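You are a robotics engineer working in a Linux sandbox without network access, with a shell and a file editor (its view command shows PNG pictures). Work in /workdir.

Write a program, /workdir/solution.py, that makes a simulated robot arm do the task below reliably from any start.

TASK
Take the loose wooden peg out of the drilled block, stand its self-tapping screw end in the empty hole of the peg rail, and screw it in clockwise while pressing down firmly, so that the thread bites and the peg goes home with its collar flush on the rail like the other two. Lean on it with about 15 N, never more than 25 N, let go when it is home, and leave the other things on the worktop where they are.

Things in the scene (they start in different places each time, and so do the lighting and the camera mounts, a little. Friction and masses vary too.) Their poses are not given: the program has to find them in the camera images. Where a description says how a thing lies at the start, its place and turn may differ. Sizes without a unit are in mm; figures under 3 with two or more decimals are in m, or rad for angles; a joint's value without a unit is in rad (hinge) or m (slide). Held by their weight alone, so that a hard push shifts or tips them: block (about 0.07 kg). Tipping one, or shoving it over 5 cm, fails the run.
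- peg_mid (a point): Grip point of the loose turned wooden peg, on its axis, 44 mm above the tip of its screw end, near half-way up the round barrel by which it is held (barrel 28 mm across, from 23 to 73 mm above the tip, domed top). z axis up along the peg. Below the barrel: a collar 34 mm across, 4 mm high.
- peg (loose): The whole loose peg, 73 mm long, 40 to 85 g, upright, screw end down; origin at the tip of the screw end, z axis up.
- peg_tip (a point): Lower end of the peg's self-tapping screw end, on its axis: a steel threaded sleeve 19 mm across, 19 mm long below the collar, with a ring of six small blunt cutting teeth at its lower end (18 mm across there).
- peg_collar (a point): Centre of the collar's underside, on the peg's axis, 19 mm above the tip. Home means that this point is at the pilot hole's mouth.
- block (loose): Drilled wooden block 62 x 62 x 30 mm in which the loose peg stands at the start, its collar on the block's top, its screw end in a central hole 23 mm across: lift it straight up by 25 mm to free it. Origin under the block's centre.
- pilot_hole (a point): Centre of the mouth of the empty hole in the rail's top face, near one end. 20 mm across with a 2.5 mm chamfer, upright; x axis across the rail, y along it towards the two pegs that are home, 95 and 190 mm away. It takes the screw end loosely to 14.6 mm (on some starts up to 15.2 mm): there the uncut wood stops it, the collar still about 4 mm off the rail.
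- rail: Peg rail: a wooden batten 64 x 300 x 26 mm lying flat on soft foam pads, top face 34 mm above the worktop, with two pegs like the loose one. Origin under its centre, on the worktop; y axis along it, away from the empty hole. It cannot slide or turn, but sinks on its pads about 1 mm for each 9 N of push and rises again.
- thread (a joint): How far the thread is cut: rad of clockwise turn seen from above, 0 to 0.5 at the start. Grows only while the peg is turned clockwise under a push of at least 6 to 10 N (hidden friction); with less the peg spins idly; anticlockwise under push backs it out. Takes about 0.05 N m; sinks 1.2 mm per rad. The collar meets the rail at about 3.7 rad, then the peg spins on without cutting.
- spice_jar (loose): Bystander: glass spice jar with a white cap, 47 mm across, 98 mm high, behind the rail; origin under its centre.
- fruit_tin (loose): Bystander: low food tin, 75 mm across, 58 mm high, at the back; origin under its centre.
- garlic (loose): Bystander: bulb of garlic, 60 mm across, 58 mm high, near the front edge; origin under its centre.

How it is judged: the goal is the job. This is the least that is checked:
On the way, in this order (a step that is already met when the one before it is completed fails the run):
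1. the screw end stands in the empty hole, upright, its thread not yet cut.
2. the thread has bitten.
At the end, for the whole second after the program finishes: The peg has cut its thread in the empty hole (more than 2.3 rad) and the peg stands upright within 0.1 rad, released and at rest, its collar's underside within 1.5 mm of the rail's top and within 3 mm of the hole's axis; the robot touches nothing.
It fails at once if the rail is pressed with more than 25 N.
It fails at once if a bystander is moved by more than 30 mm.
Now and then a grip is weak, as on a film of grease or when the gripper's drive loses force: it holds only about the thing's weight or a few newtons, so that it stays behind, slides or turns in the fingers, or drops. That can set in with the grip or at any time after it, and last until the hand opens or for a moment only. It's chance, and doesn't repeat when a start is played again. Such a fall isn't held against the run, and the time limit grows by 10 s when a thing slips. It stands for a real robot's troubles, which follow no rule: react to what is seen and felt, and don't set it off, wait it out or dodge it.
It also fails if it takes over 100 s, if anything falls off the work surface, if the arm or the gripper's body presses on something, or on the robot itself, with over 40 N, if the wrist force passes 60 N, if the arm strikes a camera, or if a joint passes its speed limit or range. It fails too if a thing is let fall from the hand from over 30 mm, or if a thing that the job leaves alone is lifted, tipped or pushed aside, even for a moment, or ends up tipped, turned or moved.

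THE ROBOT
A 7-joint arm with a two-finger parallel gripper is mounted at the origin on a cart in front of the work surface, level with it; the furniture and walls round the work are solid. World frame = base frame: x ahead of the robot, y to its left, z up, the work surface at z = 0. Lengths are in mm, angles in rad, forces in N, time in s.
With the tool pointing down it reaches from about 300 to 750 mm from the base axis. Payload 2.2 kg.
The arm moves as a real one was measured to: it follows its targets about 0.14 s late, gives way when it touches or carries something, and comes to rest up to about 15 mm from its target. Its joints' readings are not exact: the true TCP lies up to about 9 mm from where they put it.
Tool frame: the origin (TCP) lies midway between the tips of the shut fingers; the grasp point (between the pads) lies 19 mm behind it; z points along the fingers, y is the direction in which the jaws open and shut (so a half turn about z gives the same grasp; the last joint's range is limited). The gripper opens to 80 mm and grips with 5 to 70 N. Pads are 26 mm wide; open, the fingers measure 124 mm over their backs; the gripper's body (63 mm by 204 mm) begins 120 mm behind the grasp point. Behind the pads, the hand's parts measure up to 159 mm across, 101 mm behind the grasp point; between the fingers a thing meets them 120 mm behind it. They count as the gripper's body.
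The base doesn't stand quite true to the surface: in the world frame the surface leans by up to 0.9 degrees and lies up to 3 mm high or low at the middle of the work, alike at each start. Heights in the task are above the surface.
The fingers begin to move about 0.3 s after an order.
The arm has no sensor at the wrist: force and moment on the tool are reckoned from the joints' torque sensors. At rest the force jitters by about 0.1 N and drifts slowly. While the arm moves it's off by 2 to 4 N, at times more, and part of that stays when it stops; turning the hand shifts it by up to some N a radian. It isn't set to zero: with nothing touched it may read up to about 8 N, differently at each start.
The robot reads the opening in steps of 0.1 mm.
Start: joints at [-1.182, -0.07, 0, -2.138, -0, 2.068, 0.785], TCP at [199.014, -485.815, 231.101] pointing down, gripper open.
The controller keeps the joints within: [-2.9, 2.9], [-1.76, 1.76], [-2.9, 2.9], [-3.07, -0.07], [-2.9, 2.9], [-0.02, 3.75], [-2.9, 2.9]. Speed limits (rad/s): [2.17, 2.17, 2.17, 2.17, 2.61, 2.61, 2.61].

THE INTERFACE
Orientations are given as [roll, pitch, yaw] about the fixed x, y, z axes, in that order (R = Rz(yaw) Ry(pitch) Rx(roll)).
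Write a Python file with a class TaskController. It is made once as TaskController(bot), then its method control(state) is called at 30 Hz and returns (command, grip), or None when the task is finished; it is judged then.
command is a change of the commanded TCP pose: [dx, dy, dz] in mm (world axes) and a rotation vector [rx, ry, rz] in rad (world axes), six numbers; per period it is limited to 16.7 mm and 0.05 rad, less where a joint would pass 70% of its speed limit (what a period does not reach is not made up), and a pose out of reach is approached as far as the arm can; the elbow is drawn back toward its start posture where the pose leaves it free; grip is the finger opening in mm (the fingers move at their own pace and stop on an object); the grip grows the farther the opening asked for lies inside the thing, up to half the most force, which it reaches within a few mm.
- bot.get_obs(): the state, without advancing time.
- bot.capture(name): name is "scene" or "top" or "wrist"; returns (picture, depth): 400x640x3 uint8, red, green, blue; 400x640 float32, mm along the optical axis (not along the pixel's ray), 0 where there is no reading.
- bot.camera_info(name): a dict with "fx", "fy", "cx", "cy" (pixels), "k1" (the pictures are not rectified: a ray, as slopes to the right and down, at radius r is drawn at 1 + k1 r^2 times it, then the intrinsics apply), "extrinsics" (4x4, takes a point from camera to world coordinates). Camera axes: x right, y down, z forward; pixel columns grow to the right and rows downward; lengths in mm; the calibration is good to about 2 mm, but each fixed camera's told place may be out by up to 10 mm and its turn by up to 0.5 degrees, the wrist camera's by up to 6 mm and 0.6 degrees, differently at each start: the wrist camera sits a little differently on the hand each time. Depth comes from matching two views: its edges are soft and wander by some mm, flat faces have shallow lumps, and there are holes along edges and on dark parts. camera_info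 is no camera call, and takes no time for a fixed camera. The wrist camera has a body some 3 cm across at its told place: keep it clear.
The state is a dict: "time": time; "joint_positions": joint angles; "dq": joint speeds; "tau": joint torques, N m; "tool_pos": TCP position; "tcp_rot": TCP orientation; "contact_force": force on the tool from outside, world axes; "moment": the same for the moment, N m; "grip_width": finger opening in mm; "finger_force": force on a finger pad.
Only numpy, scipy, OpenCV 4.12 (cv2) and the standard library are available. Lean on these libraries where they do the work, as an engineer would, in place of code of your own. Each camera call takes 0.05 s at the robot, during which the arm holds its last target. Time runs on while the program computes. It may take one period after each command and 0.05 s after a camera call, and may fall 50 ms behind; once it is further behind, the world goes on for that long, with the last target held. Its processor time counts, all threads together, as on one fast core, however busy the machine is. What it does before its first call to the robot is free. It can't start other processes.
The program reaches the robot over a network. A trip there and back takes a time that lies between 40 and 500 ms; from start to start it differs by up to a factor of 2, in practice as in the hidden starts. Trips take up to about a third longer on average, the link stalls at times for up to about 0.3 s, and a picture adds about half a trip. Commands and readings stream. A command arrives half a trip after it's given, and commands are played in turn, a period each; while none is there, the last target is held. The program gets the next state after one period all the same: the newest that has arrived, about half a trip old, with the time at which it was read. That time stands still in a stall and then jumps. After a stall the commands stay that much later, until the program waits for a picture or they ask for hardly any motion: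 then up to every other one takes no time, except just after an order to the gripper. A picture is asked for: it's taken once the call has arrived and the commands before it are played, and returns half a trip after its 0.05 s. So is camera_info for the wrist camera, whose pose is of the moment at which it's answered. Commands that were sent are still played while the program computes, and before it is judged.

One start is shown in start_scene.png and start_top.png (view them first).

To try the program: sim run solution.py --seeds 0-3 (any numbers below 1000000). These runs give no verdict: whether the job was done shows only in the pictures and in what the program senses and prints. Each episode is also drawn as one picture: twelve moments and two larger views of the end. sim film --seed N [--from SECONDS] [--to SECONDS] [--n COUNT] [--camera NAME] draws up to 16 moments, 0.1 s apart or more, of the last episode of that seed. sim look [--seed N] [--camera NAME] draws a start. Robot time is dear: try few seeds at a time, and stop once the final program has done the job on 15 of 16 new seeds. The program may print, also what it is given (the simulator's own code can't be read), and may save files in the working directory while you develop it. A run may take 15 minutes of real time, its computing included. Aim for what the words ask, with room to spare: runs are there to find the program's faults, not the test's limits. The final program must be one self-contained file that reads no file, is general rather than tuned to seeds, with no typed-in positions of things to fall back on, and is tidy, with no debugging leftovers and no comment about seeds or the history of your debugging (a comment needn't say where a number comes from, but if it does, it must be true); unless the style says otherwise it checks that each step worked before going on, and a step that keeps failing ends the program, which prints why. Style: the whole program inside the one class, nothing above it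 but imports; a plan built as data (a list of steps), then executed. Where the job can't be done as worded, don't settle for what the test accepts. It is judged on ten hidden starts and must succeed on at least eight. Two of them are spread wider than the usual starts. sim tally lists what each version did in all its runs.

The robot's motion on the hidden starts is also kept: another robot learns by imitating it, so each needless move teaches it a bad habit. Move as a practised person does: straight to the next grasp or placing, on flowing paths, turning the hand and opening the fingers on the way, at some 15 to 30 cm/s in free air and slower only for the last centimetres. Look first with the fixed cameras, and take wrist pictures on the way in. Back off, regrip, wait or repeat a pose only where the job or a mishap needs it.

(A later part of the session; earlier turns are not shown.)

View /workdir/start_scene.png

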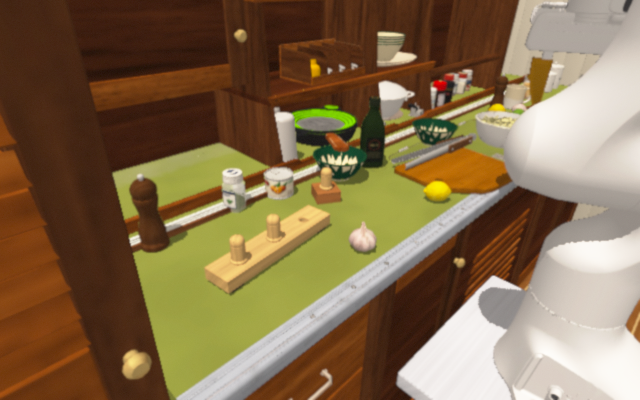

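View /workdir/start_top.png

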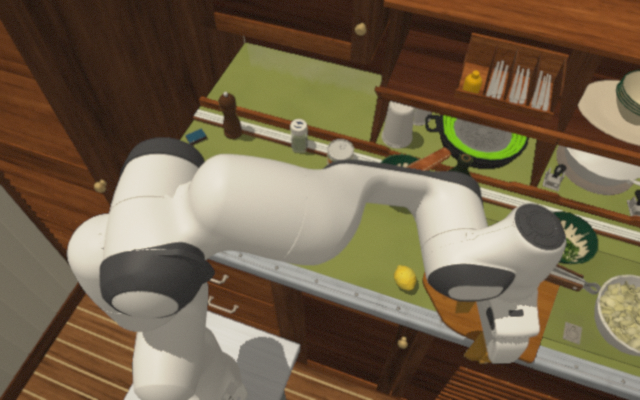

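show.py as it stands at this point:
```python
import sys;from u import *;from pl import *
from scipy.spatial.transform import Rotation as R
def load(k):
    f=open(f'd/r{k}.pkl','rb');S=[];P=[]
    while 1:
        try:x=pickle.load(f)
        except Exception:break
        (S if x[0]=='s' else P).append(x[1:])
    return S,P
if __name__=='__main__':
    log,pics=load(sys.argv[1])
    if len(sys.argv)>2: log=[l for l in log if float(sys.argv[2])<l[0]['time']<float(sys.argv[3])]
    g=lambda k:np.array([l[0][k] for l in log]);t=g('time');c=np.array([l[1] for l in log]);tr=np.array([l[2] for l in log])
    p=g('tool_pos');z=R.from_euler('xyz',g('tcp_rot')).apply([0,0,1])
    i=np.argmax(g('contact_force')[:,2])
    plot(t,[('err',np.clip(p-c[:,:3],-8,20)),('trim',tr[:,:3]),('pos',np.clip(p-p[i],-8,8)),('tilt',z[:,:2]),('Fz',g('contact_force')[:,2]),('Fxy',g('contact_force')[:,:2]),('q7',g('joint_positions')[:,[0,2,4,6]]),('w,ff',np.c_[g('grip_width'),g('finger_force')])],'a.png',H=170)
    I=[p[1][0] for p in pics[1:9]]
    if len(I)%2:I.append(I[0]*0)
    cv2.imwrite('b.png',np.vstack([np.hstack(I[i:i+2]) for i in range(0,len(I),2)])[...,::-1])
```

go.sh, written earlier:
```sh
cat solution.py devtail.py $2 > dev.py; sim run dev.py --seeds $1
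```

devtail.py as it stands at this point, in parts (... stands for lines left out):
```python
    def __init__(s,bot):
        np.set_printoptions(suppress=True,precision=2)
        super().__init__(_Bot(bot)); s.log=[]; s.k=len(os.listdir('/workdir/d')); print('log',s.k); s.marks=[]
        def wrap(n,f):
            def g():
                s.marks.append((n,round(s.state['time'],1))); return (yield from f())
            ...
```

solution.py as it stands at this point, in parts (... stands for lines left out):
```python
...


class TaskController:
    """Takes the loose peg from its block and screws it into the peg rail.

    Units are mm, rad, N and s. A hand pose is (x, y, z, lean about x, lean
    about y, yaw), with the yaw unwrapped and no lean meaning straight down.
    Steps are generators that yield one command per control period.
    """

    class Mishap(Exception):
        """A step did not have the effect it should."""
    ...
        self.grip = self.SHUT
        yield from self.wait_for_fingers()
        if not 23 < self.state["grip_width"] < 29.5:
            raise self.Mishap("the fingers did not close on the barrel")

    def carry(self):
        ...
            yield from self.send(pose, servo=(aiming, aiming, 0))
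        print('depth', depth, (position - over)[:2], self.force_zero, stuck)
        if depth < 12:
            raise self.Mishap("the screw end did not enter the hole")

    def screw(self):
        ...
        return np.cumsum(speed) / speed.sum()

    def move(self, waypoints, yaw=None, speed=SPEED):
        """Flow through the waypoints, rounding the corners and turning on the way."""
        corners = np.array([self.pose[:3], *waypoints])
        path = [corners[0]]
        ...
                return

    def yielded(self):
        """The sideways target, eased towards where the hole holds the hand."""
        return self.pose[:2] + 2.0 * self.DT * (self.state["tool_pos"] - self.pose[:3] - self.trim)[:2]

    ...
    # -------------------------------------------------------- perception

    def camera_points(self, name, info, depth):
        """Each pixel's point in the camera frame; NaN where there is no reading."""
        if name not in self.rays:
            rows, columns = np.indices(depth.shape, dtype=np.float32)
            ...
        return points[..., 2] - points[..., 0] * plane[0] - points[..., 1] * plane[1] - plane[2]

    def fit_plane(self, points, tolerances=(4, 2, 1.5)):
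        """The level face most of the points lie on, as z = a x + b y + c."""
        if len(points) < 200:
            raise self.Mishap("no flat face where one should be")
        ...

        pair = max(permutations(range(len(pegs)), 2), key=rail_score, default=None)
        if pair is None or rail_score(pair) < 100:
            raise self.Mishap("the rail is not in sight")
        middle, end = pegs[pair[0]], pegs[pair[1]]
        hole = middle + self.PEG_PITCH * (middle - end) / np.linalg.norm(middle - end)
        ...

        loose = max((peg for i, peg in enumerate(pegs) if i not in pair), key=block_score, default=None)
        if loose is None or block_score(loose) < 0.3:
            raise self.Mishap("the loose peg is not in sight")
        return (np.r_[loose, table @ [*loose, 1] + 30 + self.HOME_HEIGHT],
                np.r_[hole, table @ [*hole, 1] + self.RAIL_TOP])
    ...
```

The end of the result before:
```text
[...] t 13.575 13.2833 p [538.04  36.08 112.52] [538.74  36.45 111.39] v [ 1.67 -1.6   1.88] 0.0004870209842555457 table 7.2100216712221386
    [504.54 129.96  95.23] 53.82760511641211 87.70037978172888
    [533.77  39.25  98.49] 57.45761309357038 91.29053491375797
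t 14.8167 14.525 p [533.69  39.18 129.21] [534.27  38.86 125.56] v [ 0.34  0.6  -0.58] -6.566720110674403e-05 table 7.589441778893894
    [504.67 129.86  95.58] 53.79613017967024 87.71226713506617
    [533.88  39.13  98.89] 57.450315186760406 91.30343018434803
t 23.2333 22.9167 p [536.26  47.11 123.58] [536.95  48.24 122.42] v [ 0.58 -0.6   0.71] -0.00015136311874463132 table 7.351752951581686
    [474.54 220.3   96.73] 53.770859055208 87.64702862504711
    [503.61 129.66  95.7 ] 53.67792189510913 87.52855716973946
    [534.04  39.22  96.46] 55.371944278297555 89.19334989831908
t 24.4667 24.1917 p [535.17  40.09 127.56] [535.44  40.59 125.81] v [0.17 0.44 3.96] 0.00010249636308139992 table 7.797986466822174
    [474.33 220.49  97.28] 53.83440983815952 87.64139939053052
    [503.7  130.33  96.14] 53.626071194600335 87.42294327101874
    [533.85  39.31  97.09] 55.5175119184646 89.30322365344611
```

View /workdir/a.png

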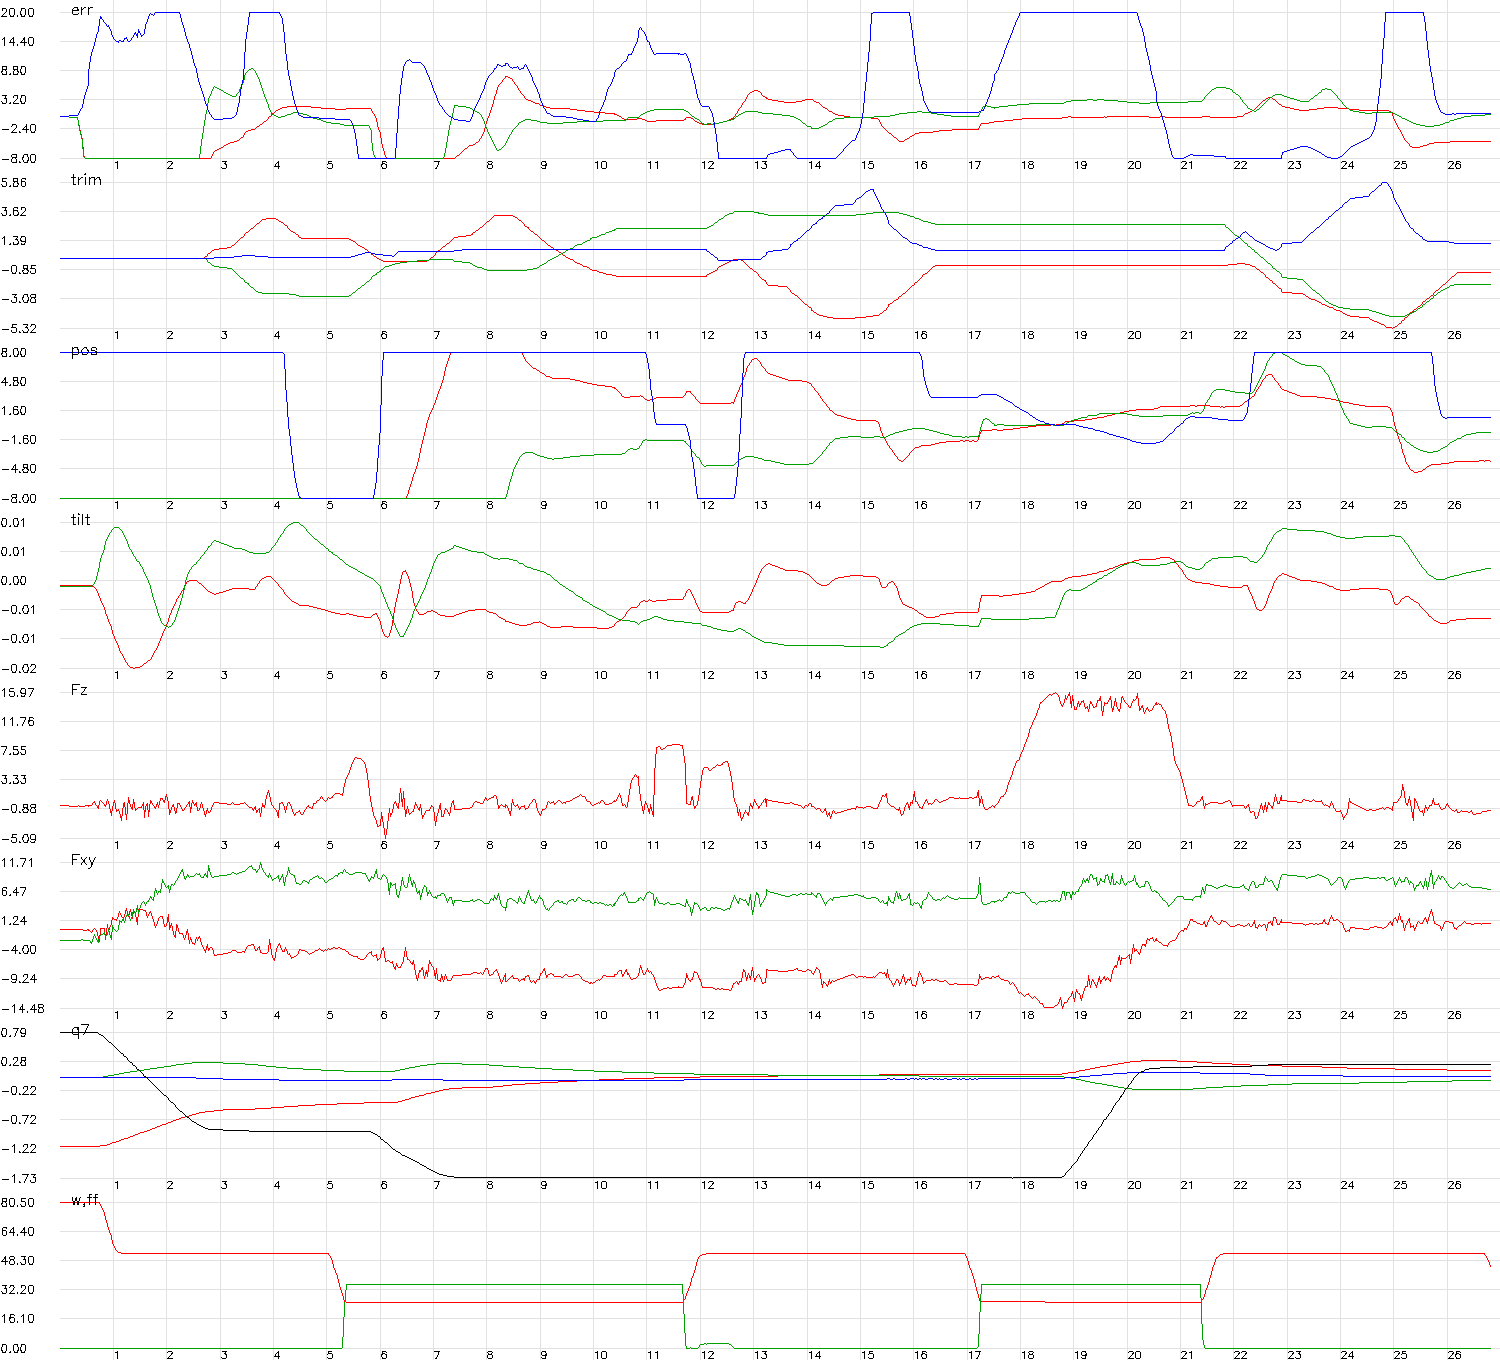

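```bash
cd /workdir; cp solution.py old1.py; cat > solution.py <<'E'
from collections import Counter, deque, namedtuple
from itertools import permutations, product

import cv2
import numpy as np
from scipy import ndimage
from scipy.interpolate import CubicSpline
from scipy.optimize import least_squares
from scipy.spatial.transform import Rotation


class TaskController:
    """Takes the loose peg from its block and screws it into the peg rail.

    Units are mm, rad, N and s. A hand pose is (x, y, z, lean about x, lean
    about y, yaw), with the yaw unwrapped and no lean meaning straight down.
    A peg is its dome's top and its axis, pointing from the tip to the dome.
    Steps are generators that yield one command per control period.
    """

    class Mishap(Exception):
        """A step went wrong: why, and the plan that puts it right."""

        def __init__(self, reason, remedy):
            super().__init__(reason)
            self.remedy = remedy

    Peg = namedtuple("Peg", "top axis")
    View = namedtuple("View", "picture points eye camera_rotation tool_position tool_rotation")

    DT = 1 / 30
    UP = np.array([0.0, 0.0, 1.0])
    MAX_FAILURES = 5         # of any one step

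    # The things.
    PEG_LENGTH = 73.0
    BARREL_RADIUS, COLLAR_RADIUS, SLEEVE_RADIUS, DOME_RADIUS = 14.0, 17.0, 9.5, 21.0
    HOME_HEIGHT = 54.0       # dome above the collar's underside
    HOME_TOLERANCE = 1.1
    LYING_HEIGHT = 15.5      # a lying peg's axis above what it lies on
    PEG_SPACING = 95.0
    RAIL_TOP, BLOCK_TOP = 34.0, 30.0
    THREAD_LEAD = 1.2        # mm per rad

    # The hand.
    PAD_HALF_WIDTH = 12.8
    FINGER_TAPER = 0.54      # a finger's thickness per mm behind its tip
    OPEN, AJAR, SHUT = 52.0, 42.0, 18.0
    EMPTY_WIDTH = 22.0       # the fingers flex, so the barrel reads less than its size
    FIRM_GRIP = 25.0
    GRIP_DEPTH = 47.5        # fingertips below the dome, just above the collar
    PICTURE_AGE = 0.09       # a picture is this much older than the state that follows it

    # The motion.
    SPEED, TURN_SPEED = 280.0, 1.4
    PUSH = 15.0
    WOUND_YAW, SPENT_YAW = 2.55, -1.75   # a screwing stroke's ends, from the arm's bearing
    LEANING_YAW = 2.1                    # for standing a peg that is held aslant
    SLANT = np.pi / 4                    # at which a fallen peg is picked up

    def __init__(self, bot):
        self.bot = bot
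        fetch = [self.approach, self.grasp]
        place = [self.carry, self.sight_hole, self.insert]
        drive = [self.screw, self.release, self.inspect]
        self.plans = {
            "job": [self.survey, *fetch, *place, *drive],
            "grip again": [self.regrasp, *place, *drive],
            "aim again": [self.back_off, self.sight_hole, self.insert, *drive],
            "let go": [self.release, self.inspect],
            "tighten": [self.rewind, self.grasp, *drive],
            "search": [self.search],
            "found in hole": [self.approach, self.inspect],
            "found free": [*fetch, *place, *drive],
            "found awkward": [*fetch, self.lay_clear, self.search],
        }
        self.program = self.execute(self.plans["job"])

        self.state = None
        self.track = deque(maxlen=6)     # latest states, without repeats
        self.forces = deque(maxlen=10)   # latest vertical force readings
        self.force_zero = 0.0

        self.pose = None                 # where the hand is meant to be
        self.recent = deque(maxlen=12)   # its latest positions
        self.trim = np.zeros(3)          # added to it to cancel the arm's resting error
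        self.grip = self.OPEN

        self.rays = {}
        self.wrist_info = self.mount = None
        self.calibrated = False

        self.table = self.tall_things = None
        self.hole = self.rail_direction = None
        self.peg = None                  # in the world
        self.held = None                 # in the tool frame, while it is in the hand
        self.grasp_yaw, self.grasp_slant = 0.0, 0.0
        self.clear_spot = None           # where to lay an awkward peg, and by how much to turn it
        self.stroke = self.WOUND_YAW - self.SPENT_YAW

    def control(self, state):
        self.note(state)
        command = next(self.program, None)
        return None if command is None else (command, self.grip)

    def note(self, state):
        self.state = state
        if not self.track or state["time"] > self.track[-1]["time"]:
            self.track.append(state)
            self.forces.append(state["contact_force"][2])

    def execute(self, plan):
        """Run a plan; a step that fails, or names another plan, replaces what is left of it."""
        self.pose = np.r_[self.state["tool_pos"], 0.0, 0.0, self.state["tcp_rot"][2]]
        self.recent.extend([self.pose[:3]] * self.recent.maxlen)
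        steps, failures = deque(plan), Counter()
        while steps:
            step = steps.popleft()
            try:
                branch = yield from step()
            except self.Mishap as mishap:
                failures[step] += 1
                branch = mishap.remedy
                if branch is None or failures[step] >= self.MAX_FAILURES:
                    print(f"Giving up at {step.__name__}: {mishap}.")
                    return
                print(f"{step.__name__}: {mishap}; next: {branch}.")
            if branch:
                steps = deque(self.plans[branch])
        print("The peg is home.")

    # ------------------------------------------------------------------ steps

    def survey(self):
        """Find the peg and the hole roughly with the scene camera."""
        self.wrist_info = self.bot.camera_info("wrist")
        told = self.wrist_info["extrinsics"]
        rotation = Rotation.from_euler("xyz", self.state["tcp_rot"]).as_matrix()
        self.mount = rotation.T @ told[:3, :3], rotation.T @ (told[:3, 3] - self.state["tool_pos"])
        self.find_layout()
        self.choose_upright_grasp()
        yield from ()

    def approach(self):
        """Fly to just short of the peg and find it exactly with the wrist camera."""
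        pose = self.grasp_pose()
        yield from self.move([pose[:3] - 82 * self.turn_of(pose).apply(self.UP)], pose[3:])
        first_look = not self.calibrated
        view = yield from self.look()
        if self.is_standing(self.peg):
            peg = self.find_standing_peg(view.points, self.peg.top)
        else:
            peg = self.find_fallen_peg(view, self.peg.top, 90)
        if peg is None or peg.axis @ self.peg.axis < 0.9:
            raise self.Mishap("the peg is not where it was seen", "search")
        if first_look:
            self.hole = self.hole + peg.top - self.peg.top
        self.peg = peg

    def grasp(self):
        """Slide the fingers down the barrel and close them."""
        pose = self.grasp_pose()
        entry = pose[:3] - 52 * self.turn_of(pose).apply(self.UP)
        if (yield from self.move_until_blocked([entry, pose[:3]], pose[3:], speed=140)):
            raise self.Mishap("the fingers ran into something", "search")
        yield from self.settle(tolerance=3.0, speed=15, patience=12)
        self.force_zero = np.mean(self.forces)
        yield from self.close_on_peg()

    def carry(self):
        """Lift the peg straight out and take it to just short of the hole."""
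        pose = self.sighting_pose()
        start = self.pose[:3]
        for command in self.move([start + 85 * self.UP, pose[:3]], pose[3:], speed=230):
            if self.pose[2] < start[2] + 25 and self.state["finger_force"] < self.FIRM_GRIP:
                raise self.Mishap("the grip is weak", "grip again")
            yield command

    def sight_hole(self):
        """See peg and hole in one picture, so that the arm's and the camera's errors cancel."""
        view = yield from self.look()
        expected, self.held = self.held, self.find_held_peg(view)
        if self.held.axis @ expected.axis < np.cos(0.07) or np.linalg.norm(self.held.top - expected.top) > 15:
            raise self.Mishap("the peg has shifted in the fingers", "aim again")
        self.hole = self.centre_on_rims(view, self.find_hole(view))

    def insert(self):
        """Lower the screw end into the hole, wiggling it if it sticks on the chamfer."""
        mouth = self.hole - self.turn_of(self.pose).apply(self.tip_of(self.held))
        start, aim = self.pose[:2], iter(self.ease(0.0))
        free_forces, stuck = list(self.forces)[-2:], 0.0
        for _ in range(300):
            offset = self.state["tool_pos"] - mouth
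            depth = -offset[2]
            if depth < -1.5:
                free_forces.append(self.forces[-1])
            self.force_zero = np.mean(free_forces)
            if (depth > 12 and self.push() > 4) or depth > 21 or stuck > 3.5:
                break
            if depth < 12 and self.push() > 5:
                stuck += self.DT
            pose = self.pose.copy()
            wiggle = min(14 * stuck, 5 + 1.5 * stuck) * np.array([np.cos(6 * stuck), np.sin(6 * stuck)])
            pose[:2] = start + next(aim, 1.0) * (mouth[:2] - start) + wiggle
            if depth > 8 and self.push() < 5:
                pose[:2] = self.yielding_target()
            astray = np.linalg.norm(offset[:2]) > 1.3 and depth < -1 and 0 < pose[2] - mouth[2] < 3
            if not astray:
                pose[2] -= np.clip(6 * (8 - self.push()), -10, 28) * self.DT
            aiming = depth < 0 and not stuck
            yield from self.send(pose, servo=(aiming, aiming, 0))
        print('depth', depth, offset[:2], self.force_zero, stuck)
        if depth < 12:
            raise self.Mishap("the screw end did not enter the hole", "aim again")
        if self.pose[3:5].any() or -self.held.top[2] < 32:
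            raise self.Mishap("the peg is in the hole, but badly held for screwing", "let go")
        self.stroke = self.WOUND_YAW - self.SPENT_YAW

    def screw(self):
        """Lean on the peg and turn it clockwise in one stroke."""
        for _ in range(75):
            if self.push() > self.PUSH - 3:
                break
            yield from self.press(self.PUSH + 2)
        else:
            raise self.Mishap("the push does not build up", "let go")
        print('z0', self.state["tool_pos"][2] - (self.hole[2] + self.HOME_HEIGHT + self.held.top[2]))
        for share in np.diff(self.ease(self.stroke / self.TURN_SPEED, fall=0.35), prepend=0):
            yield from self.press(self.PUSH, -share * self.stroke)
        print('z1', self.state["tool_pos"][2] - (self.hole[2] + self.HOME_HEIGHT + self.held.top[2]))

    def release(self):
        """Take the load off, open the fingers and lift them clear."""
        self.held = None
        start, slack = self.pose, self.state["tool_pos"] - self.trim + 5 * self.UP
        for done in self.ease(0.0, rise=0.3, fall=0.4):
            if done > 0.75:
                self.grip = self.OPEN
            yield from self.send(np.r_[start[:3] + done * (slack - start[:3]), start[3:]], servo=(0, 0, 0))
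        yield from self.wait_for(lambda state: state["grip_width"] > 31, "the fingers did not open")
        self.peg = self.Peg(self.hole + self.HOME_HEIGHT * self.UP, self.UP)
        clear = np.r_[self.pose[:2], self.peg.top[2] + 35]
        yield from self.move([clear], self.pose[3:], speed=180)
        if self.pose[3:5].any():
            self.grasp_yaw, self.grasp_slant = self.bearing(self.hole) + self.WOUND_YAW, 0.0
            return "found in hole"

    def inspect(self):
        """Measure how far the collar stands off the rail."""
        view = yield from self.look()
        peg = self.find_standing_peg(view.points, self.peg.top)
        if peg is None:
            raise self.Mishap("the peg does not stand in the hole", "search")
        gap = self.height_over(peg.top, self.find_rail_top(view, "search")) - self.HOME_HEIGHT
        print('gap', gap, peg.top - self.hole)
        if gap > 10:
            raise self.Mishap("the peg does not stand in the hole", "search")
        self.peg, self.hole = peg, peg.top - (self.HOME_HEIGHT + gap) * self.UP
        if gap > self.HOME_TOLERANCE:
            self.stroke = min(gap / self.THREAD_LEAD + 1.0, self.WOUND_YAW - self.SPENT_YAW)
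            raise self.Mishap(f"the collar is {gap:.1f} mm off the rail", "tighten")

    # --------------------------------------------------------- recovery steps

    def regrasp(self):
        """Set the peg back down and take a fresh grip."""
        self.held = None
        yield from self.move([self.grasp_pose()[:3]], self.grasp_pose()[3:], speed=100)
        self.grip = self.AJAR
        yield from self.wait_for(lambda state: state["grip_width"] > 33, "the fingers did not open")
        yield from self.close_on_peg()

    def back_off(self):
        """Return to where the hole can be seen past the peg."""
        pose = self.sighting_pose()
        yield from self.move([np.r_[self.state["tool_pos"][:2], max(pose[2], self.pose[2])], pose[:3]],
                             pose[3:], speed=120)

    def rewind(self):
        """Turn the open hand back as far as the next stroke needs."""
        needed = self.bearing(self.hole) + self.SPENT_YAW + self.stroke
        self.grasp_yaw, self.grasp_slant = max(self.pose[5], needed), 0.0
        if self.grasp_yaw > self.pose[5] + 0.3:
            yield from self.approach()

    def search(self):
        """Look for a lost peg from above, and choose the plan that suits how it is found."""
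        self.held, self.grip = None, self.OPEN
        here = self.state["tool_pos"]
        height = self.table @ [*here[:2], 1] + 170
        ahead = np.array([np.cos(self.pose[5]), np.sin(self.pose[5])])
        rise = [np.r_[self.pose[:2], max(self.pose[2], height - 50)]]
        for offset in ((0, 0), (-110, -90), (-110, 90), (90, 90), (90, -90)):
            place = here[:2] + offset - 30 * ahead
            place *= np.clip(np.linalg.norm(place), 380, 600) / np.linalg.norm(place)
            yield from self.move([*rise, np.r_[place, height]], (0, 0, self.pose[5]))
            rise = []
            view = yield from self.look()
            self.peg = self.find_fallen_peg(view, place, 300)
            if self.peg is not None:
                break
        else:
            raise self.Mishap("the peg is nowhere to be seen", None)
        if not self.is_standing(self.peg):
            return self.choose_lying_grasp(view)
        if self.near(self.peg.top, self.hole, 12) and self.peg.top[2] < self.hole[2] + self.HOME_HEIGHT + 10:
            self.grasp_yaw, self.grasp_slant = self.pose[5], 0.0
            return "found in hole"
        self.choose_upright_grasp()
        return "found free"

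    def lay_clear(self):
        """Lay a fallen peg where, and so that, it can be picked up at a slant."""
        spot, turn = self.clear_spot
        angles = self.pose[3:] + [0, 0, turn]
        axis_point = self.held.top - 32 * self.held.axis
        goal = np.r_[spot, self.table @ [*spot, 1] + self.LYING_HEIGHT + 1 + axis_point[2]]
        over = max(self.pose[2], goal[2]) + 70
        yield from self.move([np.r_[self.pose[:2], over], np.r_[spot, over]], angles, speed=180)
        yield from self.move_until_blocked([goal], angles, speed=100)
        yield from self.settle(tolerance=3.0, speed=15, patience=12)
        self.held, self.grip = None, self.OPEN
        yield from self.wait_for(lambda state: state["grip_width"] > 40, "the fingers did not open")

    # ------------------------------------------------------- grasps and poses

    @staticmethod
    def turn_of(pose):
        return Rotation.from_rotvec([pose[3], pose[4], 0]) * Rotation.from_euler("xz", [np.pi, pose[5]])

    @staticmethod
    def bearing(vector):
        return np.arctan2(vector[1], vector[0])

    @staticmethod
    def wrap(angle):
        return (angle + np.pi) % (2 * np.pi) - np.pi

    @staticmethod
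    def is_standing(peg):
        return peg.axis[2] > 0.9

    def tip_of(self, peg):
        return peg.top - self.PEG_LENGTH * peg.axis

    def choose_upright_grasp(self):
        """Leave part of the wrist's winding up to be done while carrying."""
        self.grasp_yaw, self.grasp_slant = self.bearing(self.hole) + self.WOUND_YAW - 1.2, 0.0

    def grasp_pose(self):
        if self.is_standing(self.peg):
            return np.r_[self.peg.top - self.GRIP_DEPTH * self.UP, 0, 0, self.grasp_yaw]
        yaw = self.grasp_yaw + self.wrap(2 * (self.bearing(self.peg.axis) - self.grasp_yaw)) / 2
        return self.lying_grasp_pose(self.peg.top - 32 * self.peg.axis, yaw, self.grasp_slant)

    def lying_grasp_pose(self, axis_point, yaw, slant):
        """The hand across a lying barrel, leaning away from its camera, fingertips just off the ground."""
        pose = np.r_[axis_point, slant * np.sin(yaw), -slant * np.cos(yaw), yaw]
        reach = (self.LYING_HEIGHT - 3.0 - self.PAD_HALF_WIDTH * np.sin(slant)) / np.cos(slant)
        pose[:3] += reach * self.turn_of(pose).apply(self.UP)
        return pose

    def choose_lying_grasp(self, view):
        """Pick a lying peg up at a slant if the arm has room to; otherwise move it first."""
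        points = view.points[::3, ::3].reshape(-1, 3)
        points = points[(self.height_over(points, self.table) > 13) & (points[:, 2] < view.tool_position[2] - 15)]
        obstacles = np.vstack([points[self.peg_distance(points, self.peg) > 9], self.tall_things])
        axis_point = self.peg.top - 32 * self.peg.axis
        bearing = self.bearing(axis_point)
        heading = self.wrap(self.bearing(-self.peg.axis) - bearing)
        self.grip = self.AJAR

        def has_room(point, yaw):
            pose = self.lying_grasp_pose(point, yaw, self.SLANT)
            x, y, z = self.turn_of(pose).inv().apply(obstacles - pose[:3]).T
            fingers = (z < 5) & (z > -120) & (abs(x) < 19) & (abs(y) < self.AJAR / 2 + 5 - self.FINGER_TAPER * z)
            body = (z < -105) & (z > -480) & (abs(x) < np.where(z < -200, 85, 50)) & (abs(y) < 115)
            return np.sum(fingers | body) < 4

        # The arm can only lean the hand across its own bearing.
        if 0.9 < abs(heading) < 1.75 and abs(self.peg.axis[2]) < 0.2 and has_room(axis_point, bearing + heading):
            self.grasp_yaw, self.grasp_slant = bearing + heading, self.SLANT
            return "found free"
        shifts = np.arange(-125, 126, 25)
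        options = product(shifts, shifts, (-1.5, -1.15, 1.15, 1.5))
        for dx, dy, new in sorted(options, key=lambda o: np.hypot(*o[:2]) + 30 * abs(self.wrap(o[2] - heading))):
            spot = axis_point[:2] + (dx, dy)
            turn = self.wrap(self.bearing(spot) + new - bearing - heading)
            if abs(turn) > 2 or not 420 < np.linalg.norm(spot) < 580 or self.near(obstacles, spot, 62).sum() > 3:
                continue
            if has_room(np.r_[spot, self.table @ [*spot, 1] + self.LYING_HEIGHT], self.bearing(spot) + new):
                wrist_middle = np.pi / 4
                heading = wrist_middle - turn / 2 + self.wrap(2 * (heading + turn / 2 - wrist_middle)) / 2
                self.grasp_yaw, self.grasp_slant, self.clear_spot = bearing + heading, 0.0, (spot, turn)
                return "found awkward"
        raise self.Mishap("there is no room to stand the fallen peg up", None)

    def sighting_pose(self):
        """The held peg upright, a little above the hole and on its far side from the camera."""
        slant = np.arctan2(-self.held.axis[0], -self.held.axis[2])
        slant *= abs(slant) > 0.05
        yaw = self.bearing(self.hole) + (self.WOUND_YAW if abs(slant) < 0.3 else np.sign(slant) * 0.65 + 1.45)
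        pose = np.array([0, 0, 0, -slant * np.sin(yaw), slant * np.cos(yaw), yaw])
        tip = self.hole + [-23 * np.cos(yaw), -23 * np.sin(yaw), 28]
        pose[:3] = tip - self.turn_of(pose).apply(self.tip_of(self.held))
        return pose

    # ----------------------------------------------------------------- motion

    def push(self):
        return np.mean(list(self.forces)[-3:]) - self.force_zero

    def hand_speed(self):
        first, last = list(self.track)[-4:][0], self.track[-1]
        return np.linalg.norm(last["tool_pos"] - first["tool_pos"]) / max(last["time"] - first["time"], self.DT)

    def send(self, pose, servo=(1, 1, 1)):
        """One period's command. The trim grows while the hand is outside where its lag could put it."""
        if self.held is not None and self.state["grip_width"] < self.EMPTY_WIDTH:
            raise self.Mishap("the peg has slipped out of the fingers", "search")
        due, position = np.array(self.recent)[:8], self.state["tool_pos"]
        error = np.clip(np.clip(position, due.min(0), due.max(0)) - position, -2, 2)
        travelling = np.ptp(due, axis=0) > 12
        trim = np.clip(self.trim + np.where(travelling, -2.0 * self.trim, 1.8 * error) * self.DT * servo, -18, 18)
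        shift = pose[:3] + trim - self.pose[:3] - self.trim
        turn = (self.turn_of(pose) * self.turn_of(self.pose).inv()).as_rotvec()
        self.pose, self.trim = pose, trim
        self.recent.append(pose[:3])
        yield np.r_[shift, turn]

    def ease(self, cruise_time, rise=0.35, fall=0.75):
        """Progress from 0 to 1, per period; the long slowing down keeps the arm from swinging."""
        total = max(cruise_time + (rise + fall) / 2, 0.8 * (rise + fall))
        count = int(np.ceil(total / self.DT))
        time = (np.arange(count) + 0.5) * total / count
        speed = np.prod(1 - np.cos(np.pi * np.minimum([time / rise, (total - time) / fall], 1)), axis=0)
        return np.cumsum(speed) / speed.sum()

    def move(self, waypoints, angles, speed=SPEED):
        """Flow through the waypoints, rounding the corners and turning on the way."""
        corners = np.array([self.pose[:3], *waypoints])
        path, u = [corners[0]], np.linspace(0, 1, 12)[:, None]
        for before, corner, after in zip(corners, corners[1:], corners[2:]):
            a, b = (leg * 40 / max(np.linalg.norm(leg), 80) for leg in (before - corner, after - corner))
            path.extend(corner + (1 - u) ** 2 * a + u ** 2 * b)
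        path = np.array([*path, corners[-1]])
        length = np.r_[0, np.cumsum(np.linalg.norm(np.diff(path, axis=0), axis=1))]
        start = self.pose[3:]
        turn = angles - start
        turn_time = (abs(turn[2]) + 2 * np.hypot(*turn[:2])) / self.TURN_SPEED
        for done in self.ease(max(length[-1] / speed, turn_time)):
            position = [np.interp(done * length[-1], length, axis) for axis in path.T]
            yield from self.send(np.r_[position, angles - (1 - done) * turn])

    def move_until_blocked(self, waypoints, angles, speed):
        """Move downwards; returns True if something stops the hand on the way."""
        self.force_zero = np.mean(self.forces)
        for command in self.move(waypoints, angles, speed):
            yield command
            if self.push() > 10:
                return True
        return False

    def settle(self, tolerance, speed, patience):
        """Hold the pose until the hand has arrived and slowed down, for a limited number of periods."""
        for _ in range(patience):
            if self.hand_speed() < speed and np.linalg.norm(self.state["tool_pos"] - self.pose[:3]) < tolerance:
                return
            yield from self.send(self.pose)

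    def wait_for(self, condition, complaint):
        for _ in range(75):
            if condition(self.state):
                return
            yield from self.send(self.pose, servo=(0, 0, 0))
        raise self.Mishap(complaint, "search")

    def close_on_peg(self):
        self.grip = self.SHUT
        yield from self.wait_for(
            lambda state: state["grip_width"] < 30 and np.ptp([s["grip_width"] for s in self.track][-3:]) < 0.5,
            "the fingers did not close on the barrel")
        if self.state["grip_width"] < self.EMPTY_WIDTH:
            raise self.Mishap("the fingers closed on nothing", "search")
        to_tool = Rotation.from_euler("xyz", self.state["tcp_rot"]).inv()
        top, axis = to_tool.apply([self.peg.top - self.state["tool_pos"], self.peg.axis]) * [1, 0, 1]
        self.held = self.Peg(top, axis / np.linalg.norm(axis))

    def yielding_target(self):
        """The sideways target, eased towards where the hole holds the hand."""
        return self.pose[:2] + 2.0 * self.DT * (self.state["tool_pos"] - self.pose[:3] - self.trim)[:2]

    def press(self, force, turn=0.0):
        """One period of pushing down on the seated peg while turning it."""
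        position = self.state["tool_pos"]
        if self.state["finger_force"] < self.FIRM_GRIP:
            raise self.Mishap("the grip is weak", "let go")
        if position[2] < self.hole[2] + self.HOME_HEIGHT + self.held.top[2] - 5.5:
            raise self.Mishap("the fingers are sliding down the peg", "let go")
        pose = self.pose.copy()
        pose[:2] = self.yielding_target()
        pose[2] += np.clip(3.0 * (self.push() - force), -35, 45) * self.DT
        pose[2] = max(pose[2], position[2] - self.trim[2] - 36)
        pose[5] += turn
        yield from self.send(pose, servo=(0, 0, 0))

    # ------------------------------------------------------------- perception

    @staticmethod
    def transform(points, rotation, offset):
        return cv2.transform(points, np.c_[rotation, offset])

    @staticmethod
    def near(points, place, radius):
        return np.hypot(points[..., 0] - place[0], points[..., 1] - place[1]) < radius

    @staticmethod
    def height_over(points, plane):
        return points[..., 2] - points[..., 0] * plane[0] - points[..., 1] * plane[1] - plane[2]

    @staticmethod
    def pale_wood(picture):
        return cv2.inRange(cv2.cvtColor(picture, cv2.COLOR_RGB2HSV), (10, 50, 45), (28, 175, 255)) > 0

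    @staticmethod
    def blobs(mask, points, least):
        """The points of each connected patch of a mask that has enough of them."""
        labels, _ = ndimage.label(mask)
        for label, box in enumerate(ndimage.find_objects(labels), 1):
            blob = points[box][labels[box] == label]
            if len(blob) >= least:
                yield blob[np.isfinite(blob[:, 0])]

    def camera_points(self, name, info, depth):
        """Each pixel's point in the camera frame; NaN where there is no reading."""
        if name not in self.rays:
            rows, columns = np.indices(depth.shape, dtype=np.float32)
            x, y = (columns - info["cx"]) / info["fx"], (rows - info["cy"]) / info["fy"]
            drawn, stretch = x * x + y * y, 1.0
            for _ in range(3):
                stretch = 1 + info["k1"] * drawn / stretch ** 2
            self.rays[name] = np.dstack([x / stretch, y / stretch, np.ones_like(x)]).astype(np.float32)
        return self.rays[name] * np.where(depth > 0, depth, np.float32("nan"))[..., None]

    def fit_plane(self, points, tolerances, remedy):
        """The level face most of the points lie on, as z = a x + b y + c."""
        if len(points) < 200:
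            raise self.Mishap("no flat face is seen where one should be", remedy)
        points = points[::1 + len(points) // 4000].astype(float)
        design = np.c_[points[:, :2], np.ones(len(points))]
        plane = np.array([0, 0, np.median(points[:, 2])])
        for tolerance in tolerances:
            on = abs(self.height_over(points, plane)) < tolerance
            plane = np.linalg.lstsq(design[on], points[on, 2], rcond=None)[0]
        return plane

    def find_layout(self):
        """Pick out the three pegs: two in line with the hole on the rail, and one on the block."""
        picture, depth = self.bot.capture("scene")
        info = self.bot.camera_info("scene")
        camera = info["extrinsics"]
        points = self.transform(self.camera_points("scene", info, depth), camera[:3, :3], camera[:3, 3])
        in_reach = self.near(points, (0, 0), 780) & (points[..., 0] > 280)
        self.table = self.fit_plane(points[in_reach & (abs(points[..., 2]) < 25)], (12, 6, 3, 3), "job")
        height = self.height_over(points, self.table)
        sharp = cv2.morphologyEx(depth, cv2.MORPH_GRADIENT, np.ones((3, 3))) < 25
        self.tall_things = points[sharp & (height > 105) & (height < 450) & (points[..., 0] > 300)][::8]
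        raised = points[in_reach & (height > 15)]
        raised_height = self.height_over(raised, self.table)
        rail_level = raised[abs(raised_height - self.RAIL_TOP + 2) < 7, :2]

        pegs = []
        for blob in self.blobs(in_reach & self.pale_wood(picture) & (height > 50) & (height < 95), points, 35):
            if 70 < self.height_over(blob, self.table).max() < 94:
                front = np.median(blob[:, :2], axis=0)
                away = front - camera[:2, 3]
                pegs.append(front + self.BARREL_RADIUS / 2 * away / np.linalg.norm(away))

        def rail_score(pair):
            middle, end = pegs[pair[0]], pegs[pair[1]]
            spacing = np.linalg.norm(middle - end)
            if abs(spacing - self.PEG_SPACING) > 15:
                return 0
            x, y = (middle - end) / spacing
            along, across = np.array([[x, y], [-y, x]]) @ (rail_level - middle).T
            return np.sum((along > 60) & (along < 145) & (abs(across) < 30))

        def block_score(peg):
            around = raised_height[self.near(raised, peg, 45)]
            return np.mean(abs(around - self.BLOCK_TOP + 4) < 9) if np.sum(around > 100) < 10 else 0

        pair = max(permutations(range(len(pegs)), 2), key=rail_score, default=None)
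        if pair is None or rail_score(pair) < 100:
            raise self.Mishap("the rail is not in sight", "job")
        loose = max((peg for i, peg in enumerate(pegs) if i not in pair), key=block_score, default=None)
        if loose is None or block_score(loose) < 0.3:
            raise self.Mishap("the loose peg is not in sight", "job")
        middle, end = pegs[pair[0]], pegs[pair[1]]
        self.rail_direction = (end - middle) / np.linalg.norm(end - middle)
        hole = middle - self.PEG_SPACING * self.rail_direction
        self.hole = np.r_[hole, self.table @ [*hole, 1] + self.RAIL_TOP]
        self.peg = self.Peg(np.r_[loose, self.table @ [*loose, 1] + self.BLOCK_TOP + self.HOME_HEIGHT], self.UP)

    def look(self):
        """A wrist picture, placed by the hand's pose at its moment, between the states around it."""
        yield from self.settle(tolerance=np.inf, speed=50, patience=30)
        picture, depth = self.bot.capture("wrist")
        self.note(self.bot.get_obs())
        moment = self.state["time"] - self.PICTURE_AGE
        self.recent.extend([self.pose[:3]] * 6)
        for _ in range(2):
            yield from self.send(self.pose)
        turns = Rotation.from_euler("xyz", [state["tcp_rot"] for state in self.track])
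        poses = np.c_[[state["tool_pos"] for state in self.track], (turns * turns[-1].inv()).as_rotvec()]
        pose = CubicSpline([state["time"] for state in self.track], poses)(moment)
        position, rotation = pose[:3], (Rotation.from_rotvec(pose[3:]) * turns[-1]).as_matrix()
        points = self.camera_points("wrist", self.wrist_info, depth)
        if not self.calibrated:
            self.calibrate_mount(self.transform(points, *self.mount))
        camera_rotation, eye = rotation @ self.mount[0], position + rotation @ self.mount[1]
        points = self.transform(points, camera_rotation, eye)
        return self.View(picture, points, eye, camera_rotation, position, rotation)

    def calibrate_mount(self, points):
        """Correct the wrist camera's place so that the open fingers appear where they are."""
        eye, half = self.mount[1], self.state["grip_width"] / 2
        points = points[(points[..., 2] < 5) & (points[..., 2] > -55) & (abs(points[..., 1]) < half + 32)]
        stretch = points[abs(points[:, 2] + 30) < 15]
        sides, pads = [], []
        for sign in (-1, 1):
            finger = stretch[stretch[:, 1] * sign > half - 10]
            sides.append(np.percentile(finger[:, 0], 85))
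            pads.append(np.median(finger[abs(finger[:, 0] - sides[-1] + self.PAD_HALF_WIDTH) < 7, 1]))
        side, middle = np.mean(sides), np.mean(pads)
        flank = points[points[:, 0] > side - 4]
        flank = eye + (flank - eye) * ((side - eye[0]) / (flank[:, :1] - eye[0]))
        thickness = abs(flank[:, 1] - middle) - half
        tip = np.mean([np.percentile(flank[abs(thickness - t) < 0.7, 2], 99) + t / self.FINGER_TAPER
                       for t in range(5, 21, 3)])
        self.mount = self.mount[0], eye - [side - self.PAD_HALF_WIDTH, middle, tip]
        self.calibrated = True
        print('cal', side - self.PAD_HALF_WIDTH, middle, tip)

    def peg_distance(self, points, peg):
        """Signed distance of points from a peg's surface."""
        offset = points - peg.top
        down = -offset @ peg.axis
        radial = np.linalg.norm(offset + down[:, None] * peg.axis, axis=1)
        dome = np.hypot(radial, np.maximum(self.DOME_RADIUS - down, 0)) - self.DOME_RADIUS
        barrel = np.maximum(np.maximum(radial - self.BARREL_RADIUS, dome), down - self.HOME_HEIGHT)
        collar = np.maximum(radial - self.COLLAR_RADIUS, abs(down - self.HOME_HEIGHT + 2) - 2)
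        sleeve = np.maximum(radial - self.SLEEVE_RADIUS, abs(down - self.PEG_LENGTH + 12) - 12)
        return np.minimum(np.minimum(barrel, collar), sleeve)

    def fit_peg(self, points, guess, free_axis):
        """The peg that best fits the points, and the share of them that lie on it."""
        points = points[::1 + len(points) // 700].astype(float)
        across = np.linalg.svd(guess.axis[None])[2][1:]

        def peg(change):
            axis = guess.axis + change[3:] @ across / 40 if free_axis else guess.axis
            return self.Peg(guess.top + change[:3], axis / np.linalg.norm(axis))

        fit = least_squares(lambda change: self.peg_distance(points, peg(change)), np.zeros(5 if free_axis else 3),
                            loss="cauchy", f_scale=0.7, max_nfev=30, xtol=1e-3)
        return peg(fit.x), np.mean(abs(fit.fun) < 1.2)

    def find_standing_peg(self, points, guess):
        """The upright peg whose dome is near the guess, or None."""
        points = points[self.near(points, guess, 40) & (abs(points[..., 2] - guess[2] + 11) < 27)]
        if len(points) < 200:
            return None
        summit = np.percentile(points[:, 2], 95)
        top = np.r_[np.median(points[points[:, 2] > summit - 5, :2], axis=0), summit]
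        points = points[self.near(points, top, 19)]
        if len(points) < 200:
            return None
        peg, share = self.fit_peg(points, self.Peg(top, self.UP), free_axis=False)
        return peg if share > 0.6 else None

    def find_held_peg(self, view):
        """The peg between the fingers, in the tool frame."""
        points = view.points[self.near(view.points, view.tool_position, 80) & (view.points[..., 2] > self.hole[2] + 12)]
        points = (points - view.tool_position) @ view.tool_rotation
        points = points[(abs(points[:, 1]) < 10) & (np.linalg.norm(points, axis=1) < 65)]
        if len(points) > 200:
            slid = min(np.percentile((points - self.held.top) @ self.held.axis, 98), 0)
            guess = self.Peg(self.held.top + slid * self.held.axis, self.held.axis)
            peg, share = self.fit_peg(points, guess, free_axis=True)
            print('held', peg.top, peg.axis, share)
            if share > 0.6:
                return peg
        raise self.Mishap("the peg cannot be made out between the fingers", "aim again")

    def find_fallen_peg(self, view, place, radius):
        """The loose peg, standing or lying anywhere near a place, or None."""
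        points = view.points
        height = self.height_over(points, self.table)
        table = self.fit_plane(points[self.near(points, place, 200) & (abs(height) < 20)], (8, 3, 2), "search")
        self.table[2] += (table - self.table) @ [place[0], place[1], 1]
        height = self.height_over(points, table)
        x, y = self.rail_direction
        along, across = np.moveaxis((points[..., :2] - self.hole[:2]) @ [[x, -y], [y, x]], -1, 0)
        rail = (abs(along - self.PEG_SPACING) < 156) & (abs(across) < 38) & (height < self.RAIL_TOP + 4)
        home_pegs = np.hypot(abs(along - 1.5 * self.PEG_SPACING) - self.PEG_SPACING / 2, across) < 32
        beyond_fingers = (points - view.tool_position) @ view.tool_rotation[:, 2] > 20
        things = self.near(points, place, radius) & beyond_fingers & (height > 8) & (height < 115)
        things &= ~rail & ~home_pegs
        wood = (things & self.pale_wood(view.picture)).astype(np.uint8)
        found = []
        for blob in self.blobs(cv2.morphologyEx(wood, cv2.MORPH_CLOSE, np.ones((3, 3))), points, 400):
            summit = np.percentile(blob[:, 2], 98)
            crest = blob[blob[:, 2] > summit - 8]
            centre = crest.mean(0)
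            _, spread, directions = np.linalg.svd(crest - centre, full_matrices=False)
            if self.height_over(centre, table) > 65 and spread[0] < 1.5 * spread[1]:
                peg = self.find_standing_peg(points, np.r_[centre[:2], summit])
                found.append((np.inf if peg else 0, peg))
                continue
            around = points[things & self.near(points, centre, 55)]
            for axis in (directions[0], -directions[0]):
                guess = self.Peg(centre - 11 * self.UP + 26 * axis, axis)
                own = around[self.peg_distance(around, guess) < 10]
                if len(own) > 300:
                    peg, share = self.fit_peg(own, guess, free_axis=True)
                    print('lying', peg.top, peg.axis, share, len(own))
                    found.append((np.sum(abs(self.peg_distance(around, peg)) < 1.2) * (share > 0.55), peg))
        score, peg = max(found, key=lambda entry: entry[0], default=(0, None))
        return peg if score > 300 else None

    def find_rail_top(self, view, remedy):
        points = view.points[self.near(view.points, self.hole, 55) & (abs(view.points[..., 2] - self.hole[2]) < 12)]
        return self.fit_plane(points, (4, 2, 1.5), remedy)

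    def find_hole(self, view):
        """The round dip in the rail's top face, outlined at the foot of its chamfer."""
        rail = self.find_rail_top(view, "aim again")
        height, eye_height = self.height_over(view.points, rail), self.height_over(view.eye, rail)
        outline = view.eye + (view.points - view.eye) * ((eye_height + 2.5) / (eye_height - height))[..., None]
        for dip in self.blobs(ndimage.binary_closing((height < -2.5) & self.near(outline, self.hole, 45)), outline, 150):
            _, sizes, _ = cv2.minAreaRect(dip[:, :2].astype(np.float32))
            if max(sizes) < 27 and min(sizes) > 8:
                print('dip', sizes, dip.mean(0) - self.hole)
                self.hole = dip.mean(0) + 2.5 * self.UP
                if min(sizes) > 16:
                    return self.hole
        raise self.Mishap("the hole is not in full view", "aim again")

    def centre_on_rims(self, view, centre):
        """Edges in depth wander, so shift the chamfer's two rims onto the picture's edges."""
        info = self.wrist_info
        shade = cv2.GaussianBlur(np.log(view.picture.sum(2, dtype=np.float32) + 10), (0, 0), 0.7)
        grid = np.arange(-2.5, 2.6, 0.25)
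        shifts = np.array([[x, y, 0] for x in grid for y in grid])
        angles = np.linspace(0, 2 * np.pi, 48, endpoint=False)
        spokes = np.c_[np.cos(angles), np.sin(angles), 0 * angles]

        def ring(radius, drop):
            seen = (centre - view.eye - drop * self.UP + shifts[:, None] + radius * spokes) @ view.camera_rotation
            slopes = seen[..., :2] / seen[..., 2:]
            slopes *= 1 + info["k1"] * (slopes ** 2).sum(-1, keepdims=True)
            pixels = slopes * [info["fx"], info["fy"]] + [info["cx"], info["cy"]]
            return cv2.remap(shade, pixels.astype(np.float32), None, cv2.INTER_LINEAR)

        score = sum(np.sqrt(np.minimum(abs(ring(radius + 0.5, drop) - ring(radius - 0.5, drop)), 0.15)).mean(1)
                    for radius, drop in ((12.5, 0.0), (10.0, 2.5)))
        print('refine', shifts[np.argmax(score)])
        return centre + shifts[np.argmax(score)]
E
python3 - <<'E'
s=open('/workdir/devtail.py').read()
a=s.index("        def wrap(n,f):");b=s.index("        s.f=open")
s=s[:a]+'''        W={}
        def wrap(f):
            def g():
                s.marks.append((f.__name__,round(s.state['time'],1))); return (yield from f())
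            g.__name__=f.__name__
            return W.setdefault(f.__name__,g)
        for p in s.plans.values(): p[:]=[wrap(f) for f in p]
'''+s[b:]
open('/workdir/devtail.py','w').write(s)
E
cat > x2.py <<'E'
_B2=TaskController
class TaskController(_B2):
    n=0
    def inspect(s):
        try: yield from super().inspect()
        except s.Mishap as m: print(m)
        s.n+=1
        if s.n<3:
            s.stroke=2; s.PUSH=(15,18.5)[s.n-1]; return 'tighten'
E
sh go.sh 1-1 x2.py; python3 show.py 16
```

View /workdir/a.png

```text
seed 1: ran (38.8 s)
  peaks (forces smoothed over 0.04 s; joint_speed as a share of its limit): {'wrist_N': 19.74, 'joint_speed': 0.53}
  printed:
    log 16
    cal -2.3048325 -3.5085669 2.233548734842405
    held [  1.91   0.33 -48.37] [-0.02  0.01 -1.  ] 0.9459041731066461
    dip (21.044204711914062, 21.077747344970703) [ 1.98  0.63 -3.66]
    refine [ 0.75 -0.75  0.  ]
    depth 17.218963239552707 [-1.17  1.15] -0.25070900166755783 0.06666666666666667
    z0 0.8096771282208266
    z1 -2.08745855945007
    gap 0.7130312343310408 [-0.39  0.93 55.15]
    z0 -1.6382215382360528
    z1 -2.3571284288327163
    gap 0.6421715043972256 [-0.26 -0.06 54.54]
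    z0 -2.306579484623853
    z1 -2.6760725423518963
    gap 0.7074261679621543 [-0.43 -0.14 54.87]
    The peg is home.
    survey@0.0 approach@0.0 grasp@3.2 carry@5.4 sight_hole@7.1 insert@7.6 screw@11.1 release@15.2 inspect@17.1 rewind@17.6 grasp@19.9 screw@22.4 release@25.0 inspect@26.8 rewind@27.4 grasp@29.8 screw@32.2 release@35.0 inspect@36.9
seed 1 drawn, picture: /workdir/pics/film_17_1.png
1 run
```

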